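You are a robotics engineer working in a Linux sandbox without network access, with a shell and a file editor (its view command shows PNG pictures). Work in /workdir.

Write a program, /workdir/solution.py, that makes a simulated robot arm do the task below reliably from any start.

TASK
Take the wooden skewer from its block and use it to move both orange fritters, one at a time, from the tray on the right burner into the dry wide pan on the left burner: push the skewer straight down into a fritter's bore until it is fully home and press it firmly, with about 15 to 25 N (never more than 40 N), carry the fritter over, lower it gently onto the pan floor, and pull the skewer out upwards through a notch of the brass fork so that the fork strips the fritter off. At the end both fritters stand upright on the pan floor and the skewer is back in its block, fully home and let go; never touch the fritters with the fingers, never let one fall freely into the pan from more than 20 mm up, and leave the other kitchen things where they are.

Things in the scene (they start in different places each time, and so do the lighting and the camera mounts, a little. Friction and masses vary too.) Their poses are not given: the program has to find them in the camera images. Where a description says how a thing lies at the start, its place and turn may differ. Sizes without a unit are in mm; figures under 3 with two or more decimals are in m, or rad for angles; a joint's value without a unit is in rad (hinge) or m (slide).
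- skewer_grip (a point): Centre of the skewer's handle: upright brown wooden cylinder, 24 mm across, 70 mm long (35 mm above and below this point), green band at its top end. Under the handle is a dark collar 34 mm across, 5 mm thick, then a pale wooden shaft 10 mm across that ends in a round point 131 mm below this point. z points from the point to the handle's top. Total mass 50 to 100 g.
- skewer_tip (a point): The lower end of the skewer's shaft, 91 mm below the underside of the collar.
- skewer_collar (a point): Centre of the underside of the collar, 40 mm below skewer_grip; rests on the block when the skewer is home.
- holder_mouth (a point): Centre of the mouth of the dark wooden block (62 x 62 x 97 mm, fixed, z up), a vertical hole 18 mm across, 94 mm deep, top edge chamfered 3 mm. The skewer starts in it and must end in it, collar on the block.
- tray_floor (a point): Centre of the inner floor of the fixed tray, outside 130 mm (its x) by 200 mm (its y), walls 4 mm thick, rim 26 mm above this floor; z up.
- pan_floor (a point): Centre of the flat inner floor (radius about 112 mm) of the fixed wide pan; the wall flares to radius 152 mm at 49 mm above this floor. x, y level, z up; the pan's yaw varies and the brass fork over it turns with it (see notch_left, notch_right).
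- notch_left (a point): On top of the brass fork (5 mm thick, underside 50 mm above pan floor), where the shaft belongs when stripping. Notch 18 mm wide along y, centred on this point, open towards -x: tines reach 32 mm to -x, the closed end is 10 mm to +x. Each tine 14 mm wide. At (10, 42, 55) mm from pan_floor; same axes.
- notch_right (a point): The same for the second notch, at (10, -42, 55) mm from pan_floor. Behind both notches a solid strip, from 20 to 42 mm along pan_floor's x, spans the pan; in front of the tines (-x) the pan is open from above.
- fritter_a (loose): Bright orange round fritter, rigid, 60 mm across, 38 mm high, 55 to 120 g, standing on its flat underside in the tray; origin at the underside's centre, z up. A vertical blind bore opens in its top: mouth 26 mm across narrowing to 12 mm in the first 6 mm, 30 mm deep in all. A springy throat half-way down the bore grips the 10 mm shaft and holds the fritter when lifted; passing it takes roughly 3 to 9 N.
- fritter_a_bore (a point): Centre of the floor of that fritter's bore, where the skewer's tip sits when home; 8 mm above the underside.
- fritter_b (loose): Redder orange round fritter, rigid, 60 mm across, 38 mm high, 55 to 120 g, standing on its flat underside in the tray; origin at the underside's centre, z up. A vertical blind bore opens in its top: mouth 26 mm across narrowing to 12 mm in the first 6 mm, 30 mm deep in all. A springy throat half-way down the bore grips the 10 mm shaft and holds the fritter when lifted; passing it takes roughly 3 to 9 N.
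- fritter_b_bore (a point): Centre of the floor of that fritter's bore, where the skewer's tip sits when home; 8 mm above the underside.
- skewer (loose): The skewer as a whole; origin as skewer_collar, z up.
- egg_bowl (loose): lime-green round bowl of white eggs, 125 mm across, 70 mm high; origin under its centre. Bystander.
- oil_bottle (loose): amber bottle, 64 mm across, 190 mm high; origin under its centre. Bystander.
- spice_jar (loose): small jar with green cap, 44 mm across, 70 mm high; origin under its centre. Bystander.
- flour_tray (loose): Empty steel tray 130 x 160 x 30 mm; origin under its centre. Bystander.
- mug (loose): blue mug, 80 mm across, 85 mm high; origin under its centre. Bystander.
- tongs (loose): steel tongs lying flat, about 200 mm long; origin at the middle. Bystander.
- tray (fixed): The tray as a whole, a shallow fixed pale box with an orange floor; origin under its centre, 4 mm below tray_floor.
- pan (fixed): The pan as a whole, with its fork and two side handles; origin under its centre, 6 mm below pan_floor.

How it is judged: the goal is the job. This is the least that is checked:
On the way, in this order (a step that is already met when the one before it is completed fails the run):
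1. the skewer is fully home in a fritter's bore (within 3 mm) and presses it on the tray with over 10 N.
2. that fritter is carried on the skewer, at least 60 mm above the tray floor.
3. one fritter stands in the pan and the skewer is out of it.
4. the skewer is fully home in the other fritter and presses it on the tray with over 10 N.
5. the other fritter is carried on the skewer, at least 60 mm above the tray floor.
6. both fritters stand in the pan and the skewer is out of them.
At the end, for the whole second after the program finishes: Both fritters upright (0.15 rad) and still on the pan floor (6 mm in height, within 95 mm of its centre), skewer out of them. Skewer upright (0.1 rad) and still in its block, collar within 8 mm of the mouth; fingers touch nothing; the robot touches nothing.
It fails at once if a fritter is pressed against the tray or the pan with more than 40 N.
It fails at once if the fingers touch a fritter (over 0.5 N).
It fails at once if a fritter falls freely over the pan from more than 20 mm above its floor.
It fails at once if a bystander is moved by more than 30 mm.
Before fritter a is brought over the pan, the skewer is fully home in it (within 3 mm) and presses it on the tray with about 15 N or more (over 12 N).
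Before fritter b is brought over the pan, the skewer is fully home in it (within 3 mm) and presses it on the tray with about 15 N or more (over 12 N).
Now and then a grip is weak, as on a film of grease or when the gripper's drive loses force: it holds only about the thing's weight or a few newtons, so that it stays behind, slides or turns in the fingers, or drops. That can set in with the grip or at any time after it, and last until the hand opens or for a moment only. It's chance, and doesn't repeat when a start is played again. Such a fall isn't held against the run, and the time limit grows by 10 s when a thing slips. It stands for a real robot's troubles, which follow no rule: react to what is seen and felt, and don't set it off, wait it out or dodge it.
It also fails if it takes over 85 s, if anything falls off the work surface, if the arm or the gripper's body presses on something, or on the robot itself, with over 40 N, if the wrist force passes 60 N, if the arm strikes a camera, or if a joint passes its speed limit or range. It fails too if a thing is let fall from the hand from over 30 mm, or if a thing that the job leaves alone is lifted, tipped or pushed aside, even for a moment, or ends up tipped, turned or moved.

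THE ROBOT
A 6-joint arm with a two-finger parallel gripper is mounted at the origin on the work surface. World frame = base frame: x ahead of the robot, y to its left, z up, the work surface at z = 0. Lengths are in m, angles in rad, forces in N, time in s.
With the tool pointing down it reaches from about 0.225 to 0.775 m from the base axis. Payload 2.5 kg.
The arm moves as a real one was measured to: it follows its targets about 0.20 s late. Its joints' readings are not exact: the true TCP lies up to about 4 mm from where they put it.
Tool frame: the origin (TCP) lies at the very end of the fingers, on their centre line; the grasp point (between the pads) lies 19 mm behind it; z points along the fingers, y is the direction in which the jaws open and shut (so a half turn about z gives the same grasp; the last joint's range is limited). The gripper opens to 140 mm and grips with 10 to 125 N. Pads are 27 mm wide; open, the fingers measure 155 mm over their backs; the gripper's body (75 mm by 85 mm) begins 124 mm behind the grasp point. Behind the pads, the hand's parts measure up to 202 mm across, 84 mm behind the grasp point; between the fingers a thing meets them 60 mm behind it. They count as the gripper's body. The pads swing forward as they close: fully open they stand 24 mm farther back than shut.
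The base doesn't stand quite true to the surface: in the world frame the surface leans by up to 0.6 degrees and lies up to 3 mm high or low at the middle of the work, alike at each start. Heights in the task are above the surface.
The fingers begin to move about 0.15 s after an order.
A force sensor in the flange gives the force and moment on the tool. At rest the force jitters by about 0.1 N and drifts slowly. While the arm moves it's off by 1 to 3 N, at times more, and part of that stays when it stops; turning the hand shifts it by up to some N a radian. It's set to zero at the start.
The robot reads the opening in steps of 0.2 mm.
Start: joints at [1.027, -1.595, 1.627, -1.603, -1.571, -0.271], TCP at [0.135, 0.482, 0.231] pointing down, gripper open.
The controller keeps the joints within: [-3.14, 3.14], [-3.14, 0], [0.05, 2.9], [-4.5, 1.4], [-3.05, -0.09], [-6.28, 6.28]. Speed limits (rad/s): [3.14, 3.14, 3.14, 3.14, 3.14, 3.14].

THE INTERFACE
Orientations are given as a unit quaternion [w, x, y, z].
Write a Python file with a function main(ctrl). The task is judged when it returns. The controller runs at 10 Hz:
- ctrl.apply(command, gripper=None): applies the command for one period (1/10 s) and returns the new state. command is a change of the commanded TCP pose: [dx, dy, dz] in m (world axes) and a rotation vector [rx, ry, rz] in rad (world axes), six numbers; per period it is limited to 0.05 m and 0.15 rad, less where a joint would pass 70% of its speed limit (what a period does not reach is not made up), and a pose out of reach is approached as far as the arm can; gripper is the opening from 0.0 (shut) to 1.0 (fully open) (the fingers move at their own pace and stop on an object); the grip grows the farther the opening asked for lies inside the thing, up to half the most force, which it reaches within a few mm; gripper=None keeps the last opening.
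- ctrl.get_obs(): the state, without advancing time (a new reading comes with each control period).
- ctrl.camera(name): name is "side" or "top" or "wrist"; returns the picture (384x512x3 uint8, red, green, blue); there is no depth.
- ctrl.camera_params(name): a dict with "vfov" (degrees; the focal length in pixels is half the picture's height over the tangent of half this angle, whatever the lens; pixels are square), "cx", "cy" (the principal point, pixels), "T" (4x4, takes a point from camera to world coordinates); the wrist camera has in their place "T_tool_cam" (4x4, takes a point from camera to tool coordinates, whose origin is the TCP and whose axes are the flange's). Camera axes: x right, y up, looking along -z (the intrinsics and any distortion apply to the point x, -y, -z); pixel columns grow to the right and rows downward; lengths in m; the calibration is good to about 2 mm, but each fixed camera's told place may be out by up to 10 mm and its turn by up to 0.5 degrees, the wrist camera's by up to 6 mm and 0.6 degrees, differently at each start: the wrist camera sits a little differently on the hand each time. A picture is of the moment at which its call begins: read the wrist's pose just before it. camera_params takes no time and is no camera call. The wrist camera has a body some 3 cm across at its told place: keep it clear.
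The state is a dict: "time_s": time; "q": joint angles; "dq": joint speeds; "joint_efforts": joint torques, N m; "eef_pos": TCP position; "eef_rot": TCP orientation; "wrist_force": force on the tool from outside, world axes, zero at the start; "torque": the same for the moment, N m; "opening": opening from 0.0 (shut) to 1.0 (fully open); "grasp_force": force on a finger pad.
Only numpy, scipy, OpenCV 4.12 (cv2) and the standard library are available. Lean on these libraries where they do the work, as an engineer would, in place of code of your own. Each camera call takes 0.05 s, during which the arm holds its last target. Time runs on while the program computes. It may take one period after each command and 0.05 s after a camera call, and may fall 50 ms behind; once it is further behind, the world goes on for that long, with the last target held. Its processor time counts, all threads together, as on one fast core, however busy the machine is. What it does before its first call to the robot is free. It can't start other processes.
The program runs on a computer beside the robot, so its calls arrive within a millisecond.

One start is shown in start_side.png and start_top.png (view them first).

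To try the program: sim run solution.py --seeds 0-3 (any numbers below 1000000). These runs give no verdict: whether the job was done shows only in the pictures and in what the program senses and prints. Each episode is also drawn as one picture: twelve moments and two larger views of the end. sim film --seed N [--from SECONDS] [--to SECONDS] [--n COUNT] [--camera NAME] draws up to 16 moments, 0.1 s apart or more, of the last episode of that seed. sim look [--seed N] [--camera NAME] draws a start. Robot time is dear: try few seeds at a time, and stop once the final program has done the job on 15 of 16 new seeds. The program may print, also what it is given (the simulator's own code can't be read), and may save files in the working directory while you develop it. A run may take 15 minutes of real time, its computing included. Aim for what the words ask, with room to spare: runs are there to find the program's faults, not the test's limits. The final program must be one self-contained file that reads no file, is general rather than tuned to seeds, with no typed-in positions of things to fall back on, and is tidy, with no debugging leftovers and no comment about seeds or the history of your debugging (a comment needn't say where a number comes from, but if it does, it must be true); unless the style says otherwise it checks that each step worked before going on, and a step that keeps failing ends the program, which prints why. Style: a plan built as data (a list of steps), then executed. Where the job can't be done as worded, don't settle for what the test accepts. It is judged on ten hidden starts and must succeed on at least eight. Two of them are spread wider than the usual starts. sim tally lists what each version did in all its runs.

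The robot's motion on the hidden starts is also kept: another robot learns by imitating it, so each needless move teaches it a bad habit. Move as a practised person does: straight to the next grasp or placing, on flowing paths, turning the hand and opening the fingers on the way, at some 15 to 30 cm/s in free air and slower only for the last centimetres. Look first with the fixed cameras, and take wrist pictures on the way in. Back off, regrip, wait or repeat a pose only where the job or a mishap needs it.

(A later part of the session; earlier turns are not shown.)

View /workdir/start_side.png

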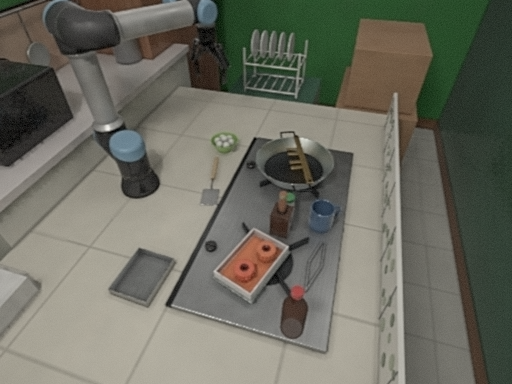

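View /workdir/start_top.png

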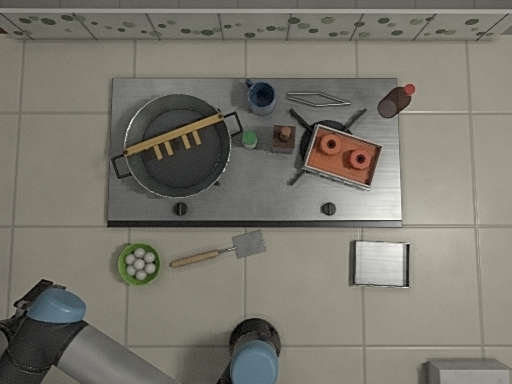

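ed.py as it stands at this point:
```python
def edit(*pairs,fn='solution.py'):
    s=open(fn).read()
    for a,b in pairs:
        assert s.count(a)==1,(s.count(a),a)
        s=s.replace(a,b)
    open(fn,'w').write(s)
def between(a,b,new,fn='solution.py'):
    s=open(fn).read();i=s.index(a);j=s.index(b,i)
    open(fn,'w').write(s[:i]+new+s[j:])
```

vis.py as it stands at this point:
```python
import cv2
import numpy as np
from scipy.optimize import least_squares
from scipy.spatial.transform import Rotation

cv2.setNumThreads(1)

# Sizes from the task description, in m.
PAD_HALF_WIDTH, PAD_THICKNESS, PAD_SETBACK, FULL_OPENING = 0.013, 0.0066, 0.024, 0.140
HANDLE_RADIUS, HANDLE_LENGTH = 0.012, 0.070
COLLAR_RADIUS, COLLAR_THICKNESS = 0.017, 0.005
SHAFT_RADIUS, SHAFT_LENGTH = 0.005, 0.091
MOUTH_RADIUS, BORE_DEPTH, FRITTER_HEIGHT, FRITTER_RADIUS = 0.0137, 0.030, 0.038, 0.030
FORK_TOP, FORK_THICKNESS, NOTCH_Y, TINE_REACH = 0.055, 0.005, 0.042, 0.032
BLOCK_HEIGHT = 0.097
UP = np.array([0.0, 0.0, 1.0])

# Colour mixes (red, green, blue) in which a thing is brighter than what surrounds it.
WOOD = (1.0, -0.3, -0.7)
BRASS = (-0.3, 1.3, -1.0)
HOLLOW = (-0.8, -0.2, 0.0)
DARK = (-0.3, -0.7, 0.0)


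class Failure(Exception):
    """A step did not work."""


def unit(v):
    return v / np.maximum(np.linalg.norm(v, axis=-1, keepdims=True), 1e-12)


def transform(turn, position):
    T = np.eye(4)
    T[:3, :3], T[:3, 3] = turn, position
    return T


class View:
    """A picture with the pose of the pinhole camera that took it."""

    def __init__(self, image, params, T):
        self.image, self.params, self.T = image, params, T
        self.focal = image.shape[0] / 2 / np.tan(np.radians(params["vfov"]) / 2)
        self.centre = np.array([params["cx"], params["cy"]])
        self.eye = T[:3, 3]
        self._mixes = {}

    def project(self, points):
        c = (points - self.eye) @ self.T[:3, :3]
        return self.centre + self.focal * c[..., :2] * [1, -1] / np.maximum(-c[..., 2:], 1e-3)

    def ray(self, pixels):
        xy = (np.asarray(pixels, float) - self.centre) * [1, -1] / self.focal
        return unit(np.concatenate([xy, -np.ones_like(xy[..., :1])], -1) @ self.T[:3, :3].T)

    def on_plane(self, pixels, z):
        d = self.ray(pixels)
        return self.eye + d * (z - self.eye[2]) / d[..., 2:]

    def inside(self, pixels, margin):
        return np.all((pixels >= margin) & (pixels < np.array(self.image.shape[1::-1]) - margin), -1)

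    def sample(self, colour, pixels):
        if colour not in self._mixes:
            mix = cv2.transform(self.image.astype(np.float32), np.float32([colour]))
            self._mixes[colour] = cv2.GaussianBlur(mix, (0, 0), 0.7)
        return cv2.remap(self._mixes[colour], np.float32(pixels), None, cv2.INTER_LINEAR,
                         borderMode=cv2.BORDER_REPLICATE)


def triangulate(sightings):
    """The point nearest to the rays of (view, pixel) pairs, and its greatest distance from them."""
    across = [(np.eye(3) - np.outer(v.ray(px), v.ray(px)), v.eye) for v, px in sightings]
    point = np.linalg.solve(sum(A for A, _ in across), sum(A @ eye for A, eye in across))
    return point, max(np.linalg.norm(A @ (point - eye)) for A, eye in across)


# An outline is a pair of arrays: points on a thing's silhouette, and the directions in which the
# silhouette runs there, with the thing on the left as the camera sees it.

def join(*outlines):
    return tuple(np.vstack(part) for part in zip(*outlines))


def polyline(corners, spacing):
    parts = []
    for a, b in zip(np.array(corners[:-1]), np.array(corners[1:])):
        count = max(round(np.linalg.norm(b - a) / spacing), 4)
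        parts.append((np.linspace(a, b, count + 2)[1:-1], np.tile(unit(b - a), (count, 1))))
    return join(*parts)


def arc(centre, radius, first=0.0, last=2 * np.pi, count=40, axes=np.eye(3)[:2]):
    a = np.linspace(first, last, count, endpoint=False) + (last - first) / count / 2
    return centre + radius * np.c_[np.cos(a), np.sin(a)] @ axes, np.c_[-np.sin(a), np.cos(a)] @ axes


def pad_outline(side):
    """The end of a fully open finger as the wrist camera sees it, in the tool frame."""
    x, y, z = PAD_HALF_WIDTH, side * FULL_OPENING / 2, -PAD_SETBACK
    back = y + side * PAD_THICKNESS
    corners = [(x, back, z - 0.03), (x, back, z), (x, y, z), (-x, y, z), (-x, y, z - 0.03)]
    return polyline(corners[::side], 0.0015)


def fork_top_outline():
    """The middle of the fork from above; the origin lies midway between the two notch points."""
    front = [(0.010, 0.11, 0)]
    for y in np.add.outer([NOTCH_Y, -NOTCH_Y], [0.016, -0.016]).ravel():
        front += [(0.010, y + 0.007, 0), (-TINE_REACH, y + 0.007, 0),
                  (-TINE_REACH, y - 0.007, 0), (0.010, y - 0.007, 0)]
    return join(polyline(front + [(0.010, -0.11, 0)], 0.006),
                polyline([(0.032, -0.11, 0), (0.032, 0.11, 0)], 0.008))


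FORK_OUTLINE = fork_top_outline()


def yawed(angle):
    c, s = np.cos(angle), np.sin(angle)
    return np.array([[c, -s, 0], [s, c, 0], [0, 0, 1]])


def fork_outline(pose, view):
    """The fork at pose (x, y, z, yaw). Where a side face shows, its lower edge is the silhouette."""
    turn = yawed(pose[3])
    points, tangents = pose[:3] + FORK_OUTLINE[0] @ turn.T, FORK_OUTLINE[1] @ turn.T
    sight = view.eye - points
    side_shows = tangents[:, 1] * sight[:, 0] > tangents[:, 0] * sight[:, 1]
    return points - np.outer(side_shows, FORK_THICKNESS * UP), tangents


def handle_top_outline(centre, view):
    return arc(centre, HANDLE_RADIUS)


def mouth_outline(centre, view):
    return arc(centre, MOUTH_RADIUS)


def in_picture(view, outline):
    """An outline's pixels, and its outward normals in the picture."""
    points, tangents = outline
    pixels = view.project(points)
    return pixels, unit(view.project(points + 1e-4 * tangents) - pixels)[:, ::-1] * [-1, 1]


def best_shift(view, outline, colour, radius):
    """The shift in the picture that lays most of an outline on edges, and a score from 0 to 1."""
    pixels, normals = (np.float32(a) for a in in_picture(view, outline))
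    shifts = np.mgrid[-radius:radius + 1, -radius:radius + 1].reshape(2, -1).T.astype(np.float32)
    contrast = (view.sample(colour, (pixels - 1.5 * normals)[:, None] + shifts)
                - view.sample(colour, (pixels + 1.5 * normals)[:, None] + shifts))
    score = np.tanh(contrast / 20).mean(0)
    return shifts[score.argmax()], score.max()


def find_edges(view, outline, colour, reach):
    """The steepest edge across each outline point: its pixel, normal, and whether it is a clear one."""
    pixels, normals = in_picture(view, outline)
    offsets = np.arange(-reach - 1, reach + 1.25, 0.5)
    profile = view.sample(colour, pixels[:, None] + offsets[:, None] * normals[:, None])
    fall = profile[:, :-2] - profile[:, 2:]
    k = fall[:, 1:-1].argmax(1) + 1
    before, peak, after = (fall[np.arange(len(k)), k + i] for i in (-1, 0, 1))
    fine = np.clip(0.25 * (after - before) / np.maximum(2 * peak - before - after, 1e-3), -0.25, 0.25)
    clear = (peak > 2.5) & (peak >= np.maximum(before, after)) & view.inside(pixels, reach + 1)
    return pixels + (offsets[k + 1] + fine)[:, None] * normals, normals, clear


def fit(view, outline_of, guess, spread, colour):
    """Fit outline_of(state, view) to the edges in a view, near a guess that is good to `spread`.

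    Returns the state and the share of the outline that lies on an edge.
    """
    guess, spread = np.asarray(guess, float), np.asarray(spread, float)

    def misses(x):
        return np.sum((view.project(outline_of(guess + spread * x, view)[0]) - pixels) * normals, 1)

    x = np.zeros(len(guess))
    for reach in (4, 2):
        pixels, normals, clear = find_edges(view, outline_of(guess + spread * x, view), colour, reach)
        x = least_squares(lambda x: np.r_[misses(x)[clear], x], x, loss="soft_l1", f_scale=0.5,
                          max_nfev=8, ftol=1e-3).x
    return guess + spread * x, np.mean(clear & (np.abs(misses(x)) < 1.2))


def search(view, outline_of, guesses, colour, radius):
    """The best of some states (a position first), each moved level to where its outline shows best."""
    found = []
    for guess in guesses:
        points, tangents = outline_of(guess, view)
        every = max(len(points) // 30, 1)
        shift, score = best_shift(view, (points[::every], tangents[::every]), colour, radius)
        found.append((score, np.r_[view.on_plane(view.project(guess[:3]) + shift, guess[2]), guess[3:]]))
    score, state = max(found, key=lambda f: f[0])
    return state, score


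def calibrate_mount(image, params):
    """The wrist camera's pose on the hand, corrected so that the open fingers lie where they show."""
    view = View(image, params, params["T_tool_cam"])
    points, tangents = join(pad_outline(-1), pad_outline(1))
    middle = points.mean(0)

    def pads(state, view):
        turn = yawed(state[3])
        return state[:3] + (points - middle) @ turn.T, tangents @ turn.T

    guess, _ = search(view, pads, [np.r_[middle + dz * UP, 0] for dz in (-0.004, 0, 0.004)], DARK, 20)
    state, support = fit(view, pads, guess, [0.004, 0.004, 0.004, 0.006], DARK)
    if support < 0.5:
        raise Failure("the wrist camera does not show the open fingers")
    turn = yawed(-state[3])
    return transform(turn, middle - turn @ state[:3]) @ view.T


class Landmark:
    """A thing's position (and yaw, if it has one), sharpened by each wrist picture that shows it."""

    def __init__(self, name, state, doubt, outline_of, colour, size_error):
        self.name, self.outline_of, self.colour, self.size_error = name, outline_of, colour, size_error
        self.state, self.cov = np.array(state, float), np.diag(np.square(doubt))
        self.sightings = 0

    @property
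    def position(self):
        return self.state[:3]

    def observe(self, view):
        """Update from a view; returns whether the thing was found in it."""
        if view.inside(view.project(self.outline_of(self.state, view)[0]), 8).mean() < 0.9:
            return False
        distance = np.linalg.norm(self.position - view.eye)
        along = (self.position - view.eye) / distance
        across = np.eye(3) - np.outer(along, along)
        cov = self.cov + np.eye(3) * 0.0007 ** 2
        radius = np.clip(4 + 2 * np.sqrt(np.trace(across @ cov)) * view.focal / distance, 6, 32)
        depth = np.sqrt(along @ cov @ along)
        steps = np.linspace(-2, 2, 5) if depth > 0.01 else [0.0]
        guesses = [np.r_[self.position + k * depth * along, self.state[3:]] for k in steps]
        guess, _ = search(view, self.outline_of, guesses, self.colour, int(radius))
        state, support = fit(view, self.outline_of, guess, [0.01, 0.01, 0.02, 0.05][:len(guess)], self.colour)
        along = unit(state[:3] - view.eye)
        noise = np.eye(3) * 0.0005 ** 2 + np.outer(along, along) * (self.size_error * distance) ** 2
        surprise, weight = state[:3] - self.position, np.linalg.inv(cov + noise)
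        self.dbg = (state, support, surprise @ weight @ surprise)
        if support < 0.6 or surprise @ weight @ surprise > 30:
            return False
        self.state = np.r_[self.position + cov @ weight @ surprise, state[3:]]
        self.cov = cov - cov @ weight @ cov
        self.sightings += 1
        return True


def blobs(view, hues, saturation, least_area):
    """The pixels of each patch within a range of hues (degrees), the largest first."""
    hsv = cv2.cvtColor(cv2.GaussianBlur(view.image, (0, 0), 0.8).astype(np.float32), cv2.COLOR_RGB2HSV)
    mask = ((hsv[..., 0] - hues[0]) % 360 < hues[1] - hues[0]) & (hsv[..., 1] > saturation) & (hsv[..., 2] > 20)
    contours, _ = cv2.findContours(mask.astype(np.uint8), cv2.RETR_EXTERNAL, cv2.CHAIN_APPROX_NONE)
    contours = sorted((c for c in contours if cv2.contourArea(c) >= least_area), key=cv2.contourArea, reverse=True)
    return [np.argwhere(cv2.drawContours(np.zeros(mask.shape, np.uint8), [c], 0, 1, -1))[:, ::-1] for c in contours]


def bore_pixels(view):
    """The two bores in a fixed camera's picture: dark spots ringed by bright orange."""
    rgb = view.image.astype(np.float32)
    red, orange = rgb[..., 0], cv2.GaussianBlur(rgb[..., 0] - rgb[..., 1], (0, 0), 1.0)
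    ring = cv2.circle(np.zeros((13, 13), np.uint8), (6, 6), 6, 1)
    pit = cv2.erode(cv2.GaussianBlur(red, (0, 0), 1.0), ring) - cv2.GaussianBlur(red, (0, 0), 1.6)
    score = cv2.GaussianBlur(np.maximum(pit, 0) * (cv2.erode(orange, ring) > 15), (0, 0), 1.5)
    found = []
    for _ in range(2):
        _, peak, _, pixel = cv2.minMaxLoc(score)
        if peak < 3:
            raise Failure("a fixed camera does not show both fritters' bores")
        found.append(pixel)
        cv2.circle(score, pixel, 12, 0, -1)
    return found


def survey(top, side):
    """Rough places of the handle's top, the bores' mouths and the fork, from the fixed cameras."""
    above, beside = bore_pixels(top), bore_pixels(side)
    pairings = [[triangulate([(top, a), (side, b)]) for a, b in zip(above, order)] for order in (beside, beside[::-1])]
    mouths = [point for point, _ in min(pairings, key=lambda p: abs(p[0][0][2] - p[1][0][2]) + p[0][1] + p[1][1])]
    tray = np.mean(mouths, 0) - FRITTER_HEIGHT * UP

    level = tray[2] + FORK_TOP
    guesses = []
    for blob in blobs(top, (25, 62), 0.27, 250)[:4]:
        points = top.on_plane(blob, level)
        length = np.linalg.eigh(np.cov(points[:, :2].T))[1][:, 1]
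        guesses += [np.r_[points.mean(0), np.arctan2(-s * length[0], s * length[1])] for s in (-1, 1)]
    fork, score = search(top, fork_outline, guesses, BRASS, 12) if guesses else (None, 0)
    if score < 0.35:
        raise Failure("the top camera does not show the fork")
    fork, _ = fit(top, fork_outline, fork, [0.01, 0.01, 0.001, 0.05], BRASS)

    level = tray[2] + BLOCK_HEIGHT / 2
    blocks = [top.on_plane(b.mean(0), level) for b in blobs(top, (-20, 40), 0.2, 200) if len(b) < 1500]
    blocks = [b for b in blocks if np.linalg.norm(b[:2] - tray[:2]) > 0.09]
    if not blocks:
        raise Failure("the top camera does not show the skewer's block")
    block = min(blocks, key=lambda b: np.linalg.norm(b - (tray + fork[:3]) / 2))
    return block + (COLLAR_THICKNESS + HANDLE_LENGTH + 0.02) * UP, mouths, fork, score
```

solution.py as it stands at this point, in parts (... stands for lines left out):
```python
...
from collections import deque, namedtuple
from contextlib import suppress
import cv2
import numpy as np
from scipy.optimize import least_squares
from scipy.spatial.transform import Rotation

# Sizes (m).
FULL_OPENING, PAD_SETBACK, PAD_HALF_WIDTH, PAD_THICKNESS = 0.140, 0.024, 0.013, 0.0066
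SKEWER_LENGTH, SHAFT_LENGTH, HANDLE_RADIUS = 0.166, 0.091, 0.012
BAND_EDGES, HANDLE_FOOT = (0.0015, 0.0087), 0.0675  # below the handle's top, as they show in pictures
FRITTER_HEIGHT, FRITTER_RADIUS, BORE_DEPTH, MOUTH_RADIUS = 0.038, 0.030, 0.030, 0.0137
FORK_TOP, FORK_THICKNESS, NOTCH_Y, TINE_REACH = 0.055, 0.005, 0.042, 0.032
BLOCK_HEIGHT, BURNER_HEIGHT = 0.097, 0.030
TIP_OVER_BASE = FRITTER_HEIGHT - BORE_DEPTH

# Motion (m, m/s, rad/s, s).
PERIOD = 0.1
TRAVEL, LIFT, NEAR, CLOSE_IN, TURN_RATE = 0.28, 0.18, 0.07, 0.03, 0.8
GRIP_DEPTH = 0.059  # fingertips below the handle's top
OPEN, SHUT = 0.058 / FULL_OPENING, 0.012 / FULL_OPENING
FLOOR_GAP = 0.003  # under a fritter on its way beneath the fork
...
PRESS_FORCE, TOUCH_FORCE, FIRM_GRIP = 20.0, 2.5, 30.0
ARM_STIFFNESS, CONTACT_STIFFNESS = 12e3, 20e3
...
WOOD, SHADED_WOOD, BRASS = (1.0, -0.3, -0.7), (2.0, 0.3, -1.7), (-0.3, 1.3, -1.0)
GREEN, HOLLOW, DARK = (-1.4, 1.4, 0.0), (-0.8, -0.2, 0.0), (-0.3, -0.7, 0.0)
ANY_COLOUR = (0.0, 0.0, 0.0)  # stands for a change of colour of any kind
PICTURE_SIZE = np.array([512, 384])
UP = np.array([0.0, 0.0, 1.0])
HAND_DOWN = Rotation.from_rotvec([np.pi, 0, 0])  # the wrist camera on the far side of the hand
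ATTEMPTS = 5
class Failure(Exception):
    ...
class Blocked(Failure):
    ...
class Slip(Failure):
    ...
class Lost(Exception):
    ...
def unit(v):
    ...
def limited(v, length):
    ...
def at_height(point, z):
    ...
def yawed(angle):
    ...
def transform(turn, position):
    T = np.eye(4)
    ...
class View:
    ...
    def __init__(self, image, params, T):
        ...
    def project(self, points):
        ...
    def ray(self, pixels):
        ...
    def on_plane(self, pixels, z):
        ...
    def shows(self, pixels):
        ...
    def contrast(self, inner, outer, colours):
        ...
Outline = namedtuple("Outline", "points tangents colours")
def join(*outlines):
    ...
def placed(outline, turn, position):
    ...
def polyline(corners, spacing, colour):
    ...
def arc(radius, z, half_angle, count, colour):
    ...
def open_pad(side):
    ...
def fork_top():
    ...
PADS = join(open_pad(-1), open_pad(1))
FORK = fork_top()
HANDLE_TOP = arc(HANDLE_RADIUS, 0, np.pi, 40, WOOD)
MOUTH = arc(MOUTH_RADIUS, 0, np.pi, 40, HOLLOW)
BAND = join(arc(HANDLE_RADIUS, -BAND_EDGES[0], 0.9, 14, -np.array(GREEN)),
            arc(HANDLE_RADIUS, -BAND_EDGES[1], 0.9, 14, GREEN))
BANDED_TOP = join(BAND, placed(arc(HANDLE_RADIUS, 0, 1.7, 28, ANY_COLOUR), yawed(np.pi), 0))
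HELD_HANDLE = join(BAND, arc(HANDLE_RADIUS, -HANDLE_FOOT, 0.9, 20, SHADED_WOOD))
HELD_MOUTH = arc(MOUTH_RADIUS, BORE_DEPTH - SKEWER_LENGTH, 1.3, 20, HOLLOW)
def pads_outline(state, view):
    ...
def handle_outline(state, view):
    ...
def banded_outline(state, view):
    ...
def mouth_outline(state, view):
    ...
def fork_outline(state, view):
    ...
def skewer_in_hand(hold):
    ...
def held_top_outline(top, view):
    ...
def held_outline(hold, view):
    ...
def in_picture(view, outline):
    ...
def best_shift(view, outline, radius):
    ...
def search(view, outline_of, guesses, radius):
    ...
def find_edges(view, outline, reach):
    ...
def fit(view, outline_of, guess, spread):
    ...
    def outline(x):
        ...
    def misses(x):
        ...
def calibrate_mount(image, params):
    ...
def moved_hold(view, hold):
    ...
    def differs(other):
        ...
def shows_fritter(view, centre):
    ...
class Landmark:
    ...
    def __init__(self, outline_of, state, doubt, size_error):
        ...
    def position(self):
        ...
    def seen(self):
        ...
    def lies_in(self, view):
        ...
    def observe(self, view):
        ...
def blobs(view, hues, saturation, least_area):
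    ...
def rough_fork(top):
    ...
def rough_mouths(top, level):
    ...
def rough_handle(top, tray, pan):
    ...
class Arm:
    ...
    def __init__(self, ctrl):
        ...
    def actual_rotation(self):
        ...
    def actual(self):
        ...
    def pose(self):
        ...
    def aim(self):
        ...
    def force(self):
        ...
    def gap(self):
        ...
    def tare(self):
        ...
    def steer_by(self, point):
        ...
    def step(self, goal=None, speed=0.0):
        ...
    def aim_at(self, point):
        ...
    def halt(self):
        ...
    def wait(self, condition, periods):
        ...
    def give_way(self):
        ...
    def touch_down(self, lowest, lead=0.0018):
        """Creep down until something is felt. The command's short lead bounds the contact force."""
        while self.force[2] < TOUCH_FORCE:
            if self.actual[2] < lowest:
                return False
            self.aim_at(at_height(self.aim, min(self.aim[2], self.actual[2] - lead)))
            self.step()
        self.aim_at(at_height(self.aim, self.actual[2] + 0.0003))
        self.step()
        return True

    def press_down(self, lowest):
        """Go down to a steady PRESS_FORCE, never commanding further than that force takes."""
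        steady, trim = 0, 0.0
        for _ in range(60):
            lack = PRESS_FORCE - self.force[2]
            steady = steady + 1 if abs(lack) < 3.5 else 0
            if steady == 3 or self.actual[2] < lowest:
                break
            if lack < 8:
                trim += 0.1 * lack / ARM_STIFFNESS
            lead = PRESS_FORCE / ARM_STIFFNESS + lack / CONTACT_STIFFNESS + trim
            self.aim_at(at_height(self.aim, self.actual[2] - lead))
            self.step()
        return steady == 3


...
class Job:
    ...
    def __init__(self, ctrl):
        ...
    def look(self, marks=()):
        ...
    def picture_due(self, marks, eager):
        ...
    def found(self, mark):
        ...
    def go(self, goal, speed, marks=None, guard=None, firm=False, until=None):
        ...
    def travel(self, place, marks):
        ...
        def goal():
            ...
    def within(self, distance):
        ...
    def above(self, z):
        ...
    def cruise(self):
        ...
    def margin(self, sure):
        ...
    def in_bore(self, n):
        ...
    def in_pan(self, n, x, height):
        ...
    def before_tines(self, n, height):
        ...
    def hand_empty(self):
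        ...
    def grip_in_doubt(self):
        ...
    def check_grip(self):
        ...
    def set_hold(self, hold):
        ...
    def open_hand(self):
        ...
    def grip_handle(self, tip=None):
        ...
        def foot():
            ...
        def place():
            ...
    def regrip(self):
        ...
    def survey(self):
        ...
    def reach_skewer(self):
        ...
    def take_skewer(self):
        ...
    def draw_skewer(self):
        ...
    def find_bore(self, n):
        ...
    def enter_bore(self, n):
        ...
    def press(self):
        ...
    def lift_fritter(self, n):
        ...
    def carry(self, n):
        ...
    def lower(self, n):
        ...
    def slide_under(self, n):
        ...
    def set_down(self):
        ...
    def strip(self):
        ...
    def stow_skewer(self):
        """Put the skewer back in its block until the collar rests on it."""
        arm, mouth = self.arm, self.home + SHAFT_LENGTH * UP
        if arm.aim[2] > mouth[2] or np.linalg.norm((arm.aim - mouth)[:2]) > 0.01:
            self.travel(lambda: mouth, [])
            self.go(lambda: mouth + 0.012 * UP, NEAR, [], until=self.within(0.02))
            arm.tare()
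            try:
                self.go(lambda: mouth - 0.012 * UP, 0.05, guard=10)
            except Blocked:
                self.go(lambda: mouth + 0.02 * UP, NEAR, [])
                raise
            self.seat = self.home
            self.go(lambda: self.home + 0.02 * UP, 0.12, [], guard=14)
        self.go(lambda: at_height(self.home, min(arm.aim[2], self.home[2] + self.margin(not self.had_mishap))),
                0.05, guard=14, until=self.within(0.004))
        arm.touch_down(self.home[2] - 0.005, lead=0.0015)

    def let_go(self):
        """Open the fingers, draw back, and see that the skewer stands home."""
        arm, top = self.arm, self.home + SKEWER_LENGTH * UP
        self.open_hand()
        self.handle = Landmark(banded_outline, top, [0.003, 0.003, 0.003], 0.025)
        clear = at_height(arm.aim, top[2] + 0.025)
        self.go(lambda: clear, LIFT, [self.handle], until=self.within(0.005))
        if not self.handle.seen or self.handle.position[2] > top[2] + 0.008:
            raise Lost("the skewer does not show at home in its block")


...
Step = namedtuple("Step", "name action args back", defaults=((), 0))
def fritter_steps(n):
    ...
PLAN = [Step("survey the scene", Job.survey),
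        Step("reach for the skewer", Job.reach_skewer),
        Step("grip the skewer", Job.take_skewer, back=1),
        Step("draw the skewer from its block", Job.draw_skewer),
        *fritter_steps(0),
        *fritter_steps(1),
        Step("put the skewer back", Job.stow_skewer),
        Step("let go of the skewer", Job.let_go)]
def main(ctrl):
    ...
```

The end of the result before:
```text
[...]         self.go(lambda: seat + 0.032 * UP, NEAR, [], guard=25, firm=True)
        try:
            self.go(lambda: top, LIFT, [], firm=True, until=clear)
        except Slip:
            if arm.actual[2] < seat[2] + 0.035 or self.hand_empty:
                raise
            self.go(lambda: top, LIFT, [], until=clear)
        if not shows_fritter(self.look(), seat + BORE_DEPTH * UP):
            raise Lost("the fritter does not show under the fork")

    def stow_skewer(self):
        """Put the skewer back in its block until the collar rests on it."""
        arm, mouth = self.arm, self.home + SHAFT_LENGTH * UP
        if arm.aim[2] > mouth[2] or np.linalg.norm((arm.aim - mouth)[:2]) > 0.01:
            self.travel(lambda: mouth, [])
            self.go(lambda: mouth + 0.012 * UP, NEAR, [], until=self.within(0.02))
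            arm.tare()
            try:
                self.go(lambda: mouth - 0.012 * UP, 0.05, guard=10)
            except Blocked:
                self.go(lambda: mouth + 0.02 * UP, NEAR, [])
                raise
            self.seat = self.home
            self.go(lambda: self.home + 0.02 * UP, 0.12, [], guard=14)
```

```bash
cd /workdir; python3 - <<'E'
from ed import *
between('        while self.force[2] < TOUCH_FORCE:','    def press_down','''        for _ in range(60):
            if self.force[2] > TOUCH_FORCE:
                self.aim_at(at_height(self.aim, self.actual[2] + 0.0003))
                self.step()
                return True
            if self.actual[2] < lowest:
                break
            self.aim_at(at_height(self.aim, min(self.aim[2], self.actual[2] - lead)))
            self.step()
        return False

''')
between('        self.go(lambda: at_height(self.home, min(arm.aim[2], self.home[2] + self.margin','    def let_go','''        short = at_height(self.home, min(arm.aim[2], self.home[2] + self.margin(not self.had_mishap)))
        with suppress(Blocked):  # the collar came early
            self.go(lambda: short, CLOSE_IN if self.had_mishap else 0.05, guard=10, until=self.within(0.004))
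        if not arm.touch_down(self.home[2] - 0.008, lead=0.0015):
            self.check_grip()
            raise Failure("the collar does not meet the block")

''')
edit(('BLOCK_HEIGHT, BURNER_HEIGHT = 0.097, 0.030','BLOCK_HEIGHT = 0.097\nBURNER_HEIGHT = 0.030  # roughly, from the hob to the tray floor; only centres searches for the handle'),
('''        if not arm.touch_down(self.home[2] - 0.008, lead=0.0015):
            self.check_grip()
            raise Failure("the collar does not meet the block")
''','''        if not arm.touch_down(self.home[2] - 0.008, lead=0.0015):
            self.look()  # a weak grip slides on down the handle without much force
            if arm.actual[2] > self.home[2] + 0.005 or not self.grip_in_doubt:
                raise Failure("the collar does not meet the block")
'''))
E
sim run solution.py --seeds 200-207
```

```text
seed 200: ran (46.3 s)
  peaks (forces smoothed over 0.04 s; joint_speed as a share of its limit): {'wrist_N': 20.95, 'joint_speed': 0.23}
  printed:
    Trying again to lower the first fritter: the grip has given way.
    Trying again to lower the first fritter: the grip has given way.
    Trying again to press the skewer home in the second fritter: the grip has given way.
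    Done: both fritters are in the pan and the skewer is back in its block.
seed 201: ran (37.7 s)
  peaks (forces smoothed over 0.04 s; joint_speed as a share of its limit): {'wrist_N': 20.38, 'joint_speed': 0.26}
  printed:
    Done: both fritters are in the pan and the skewer is back in its block.
seed 202: ran (37.05 s)
  peaks (forces smoothed over 0.04 s; joint_speed as a share of its limit): {'wrist_N': 20.76, 'joint_speed': 0.24}
  printed:
    Done: both fritters are in the pan and the skewer is back in its block.
seed 203: ran (37.4 s)
  peaks (forces smoothed over 0.04 s; joint_speed as a share of its limit): {'wrist_N': 20.59, 'joint_speed': 0.25}
  printed:
    Done: both fritters are in the pan and the skewer is back in its block.
seed 204: ran (38.1 s)
  peaks (forces smoothed over 0.04 s; joint_speed as a share of its limit): {'wrist_N': 19.78, 'joint_speed': 0.25}
  printed:
    Done: both fritters are in the pan and the skewer is back in its block.
seed 205: ran (37.8 s)
  peaks (forces smoothed over 0.04 s; joint_speed as a share of its limit): {'wrist_N': 19.96, 'joint_speed': 0.23}
  printed:
    Done: both fritters are in the pan and the skewer is back in its block.
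seed 206: ran (37.75 s)
  peaks (forces smoothed over 0.04 s; joint_speed as a share of its limit): {'wrist_N': 20.45, 'joint_speed': 0.23}
  printed:
    Done: both fritters are in the pan and the skewer is back in its block.
seed 207: ran (38.05 s)
  peaks (forces smoothed over 0.04 s; joint_speed as a share of its limit): {'wrist_N': 19.03, 'joint_speed': 0.24}
  printed:
    Done: both fritters are in the pan and the skewer is back in its block.
seed 200 drawn, picture: /workdir/pics/film_32_200.png
seed 201 drawn, picture: /workdir/pics/film_32_201.png
seed 202 drawn, picture: /workdir/pics/film_32_202.png
seed 203 drawn, picture: /workdir/pics/film_32_203.png
seed 204 drawn, picture: /workdir/pics/film_32_204.png
seed 205 drawn, picture: /workdir/pics/film_32_205.png
seed 206 drawn, picture: /workdir/pics/film_32_206.png
seed 207 drawn, picture: /workdir/pics/film_32_207.png
8 run
```

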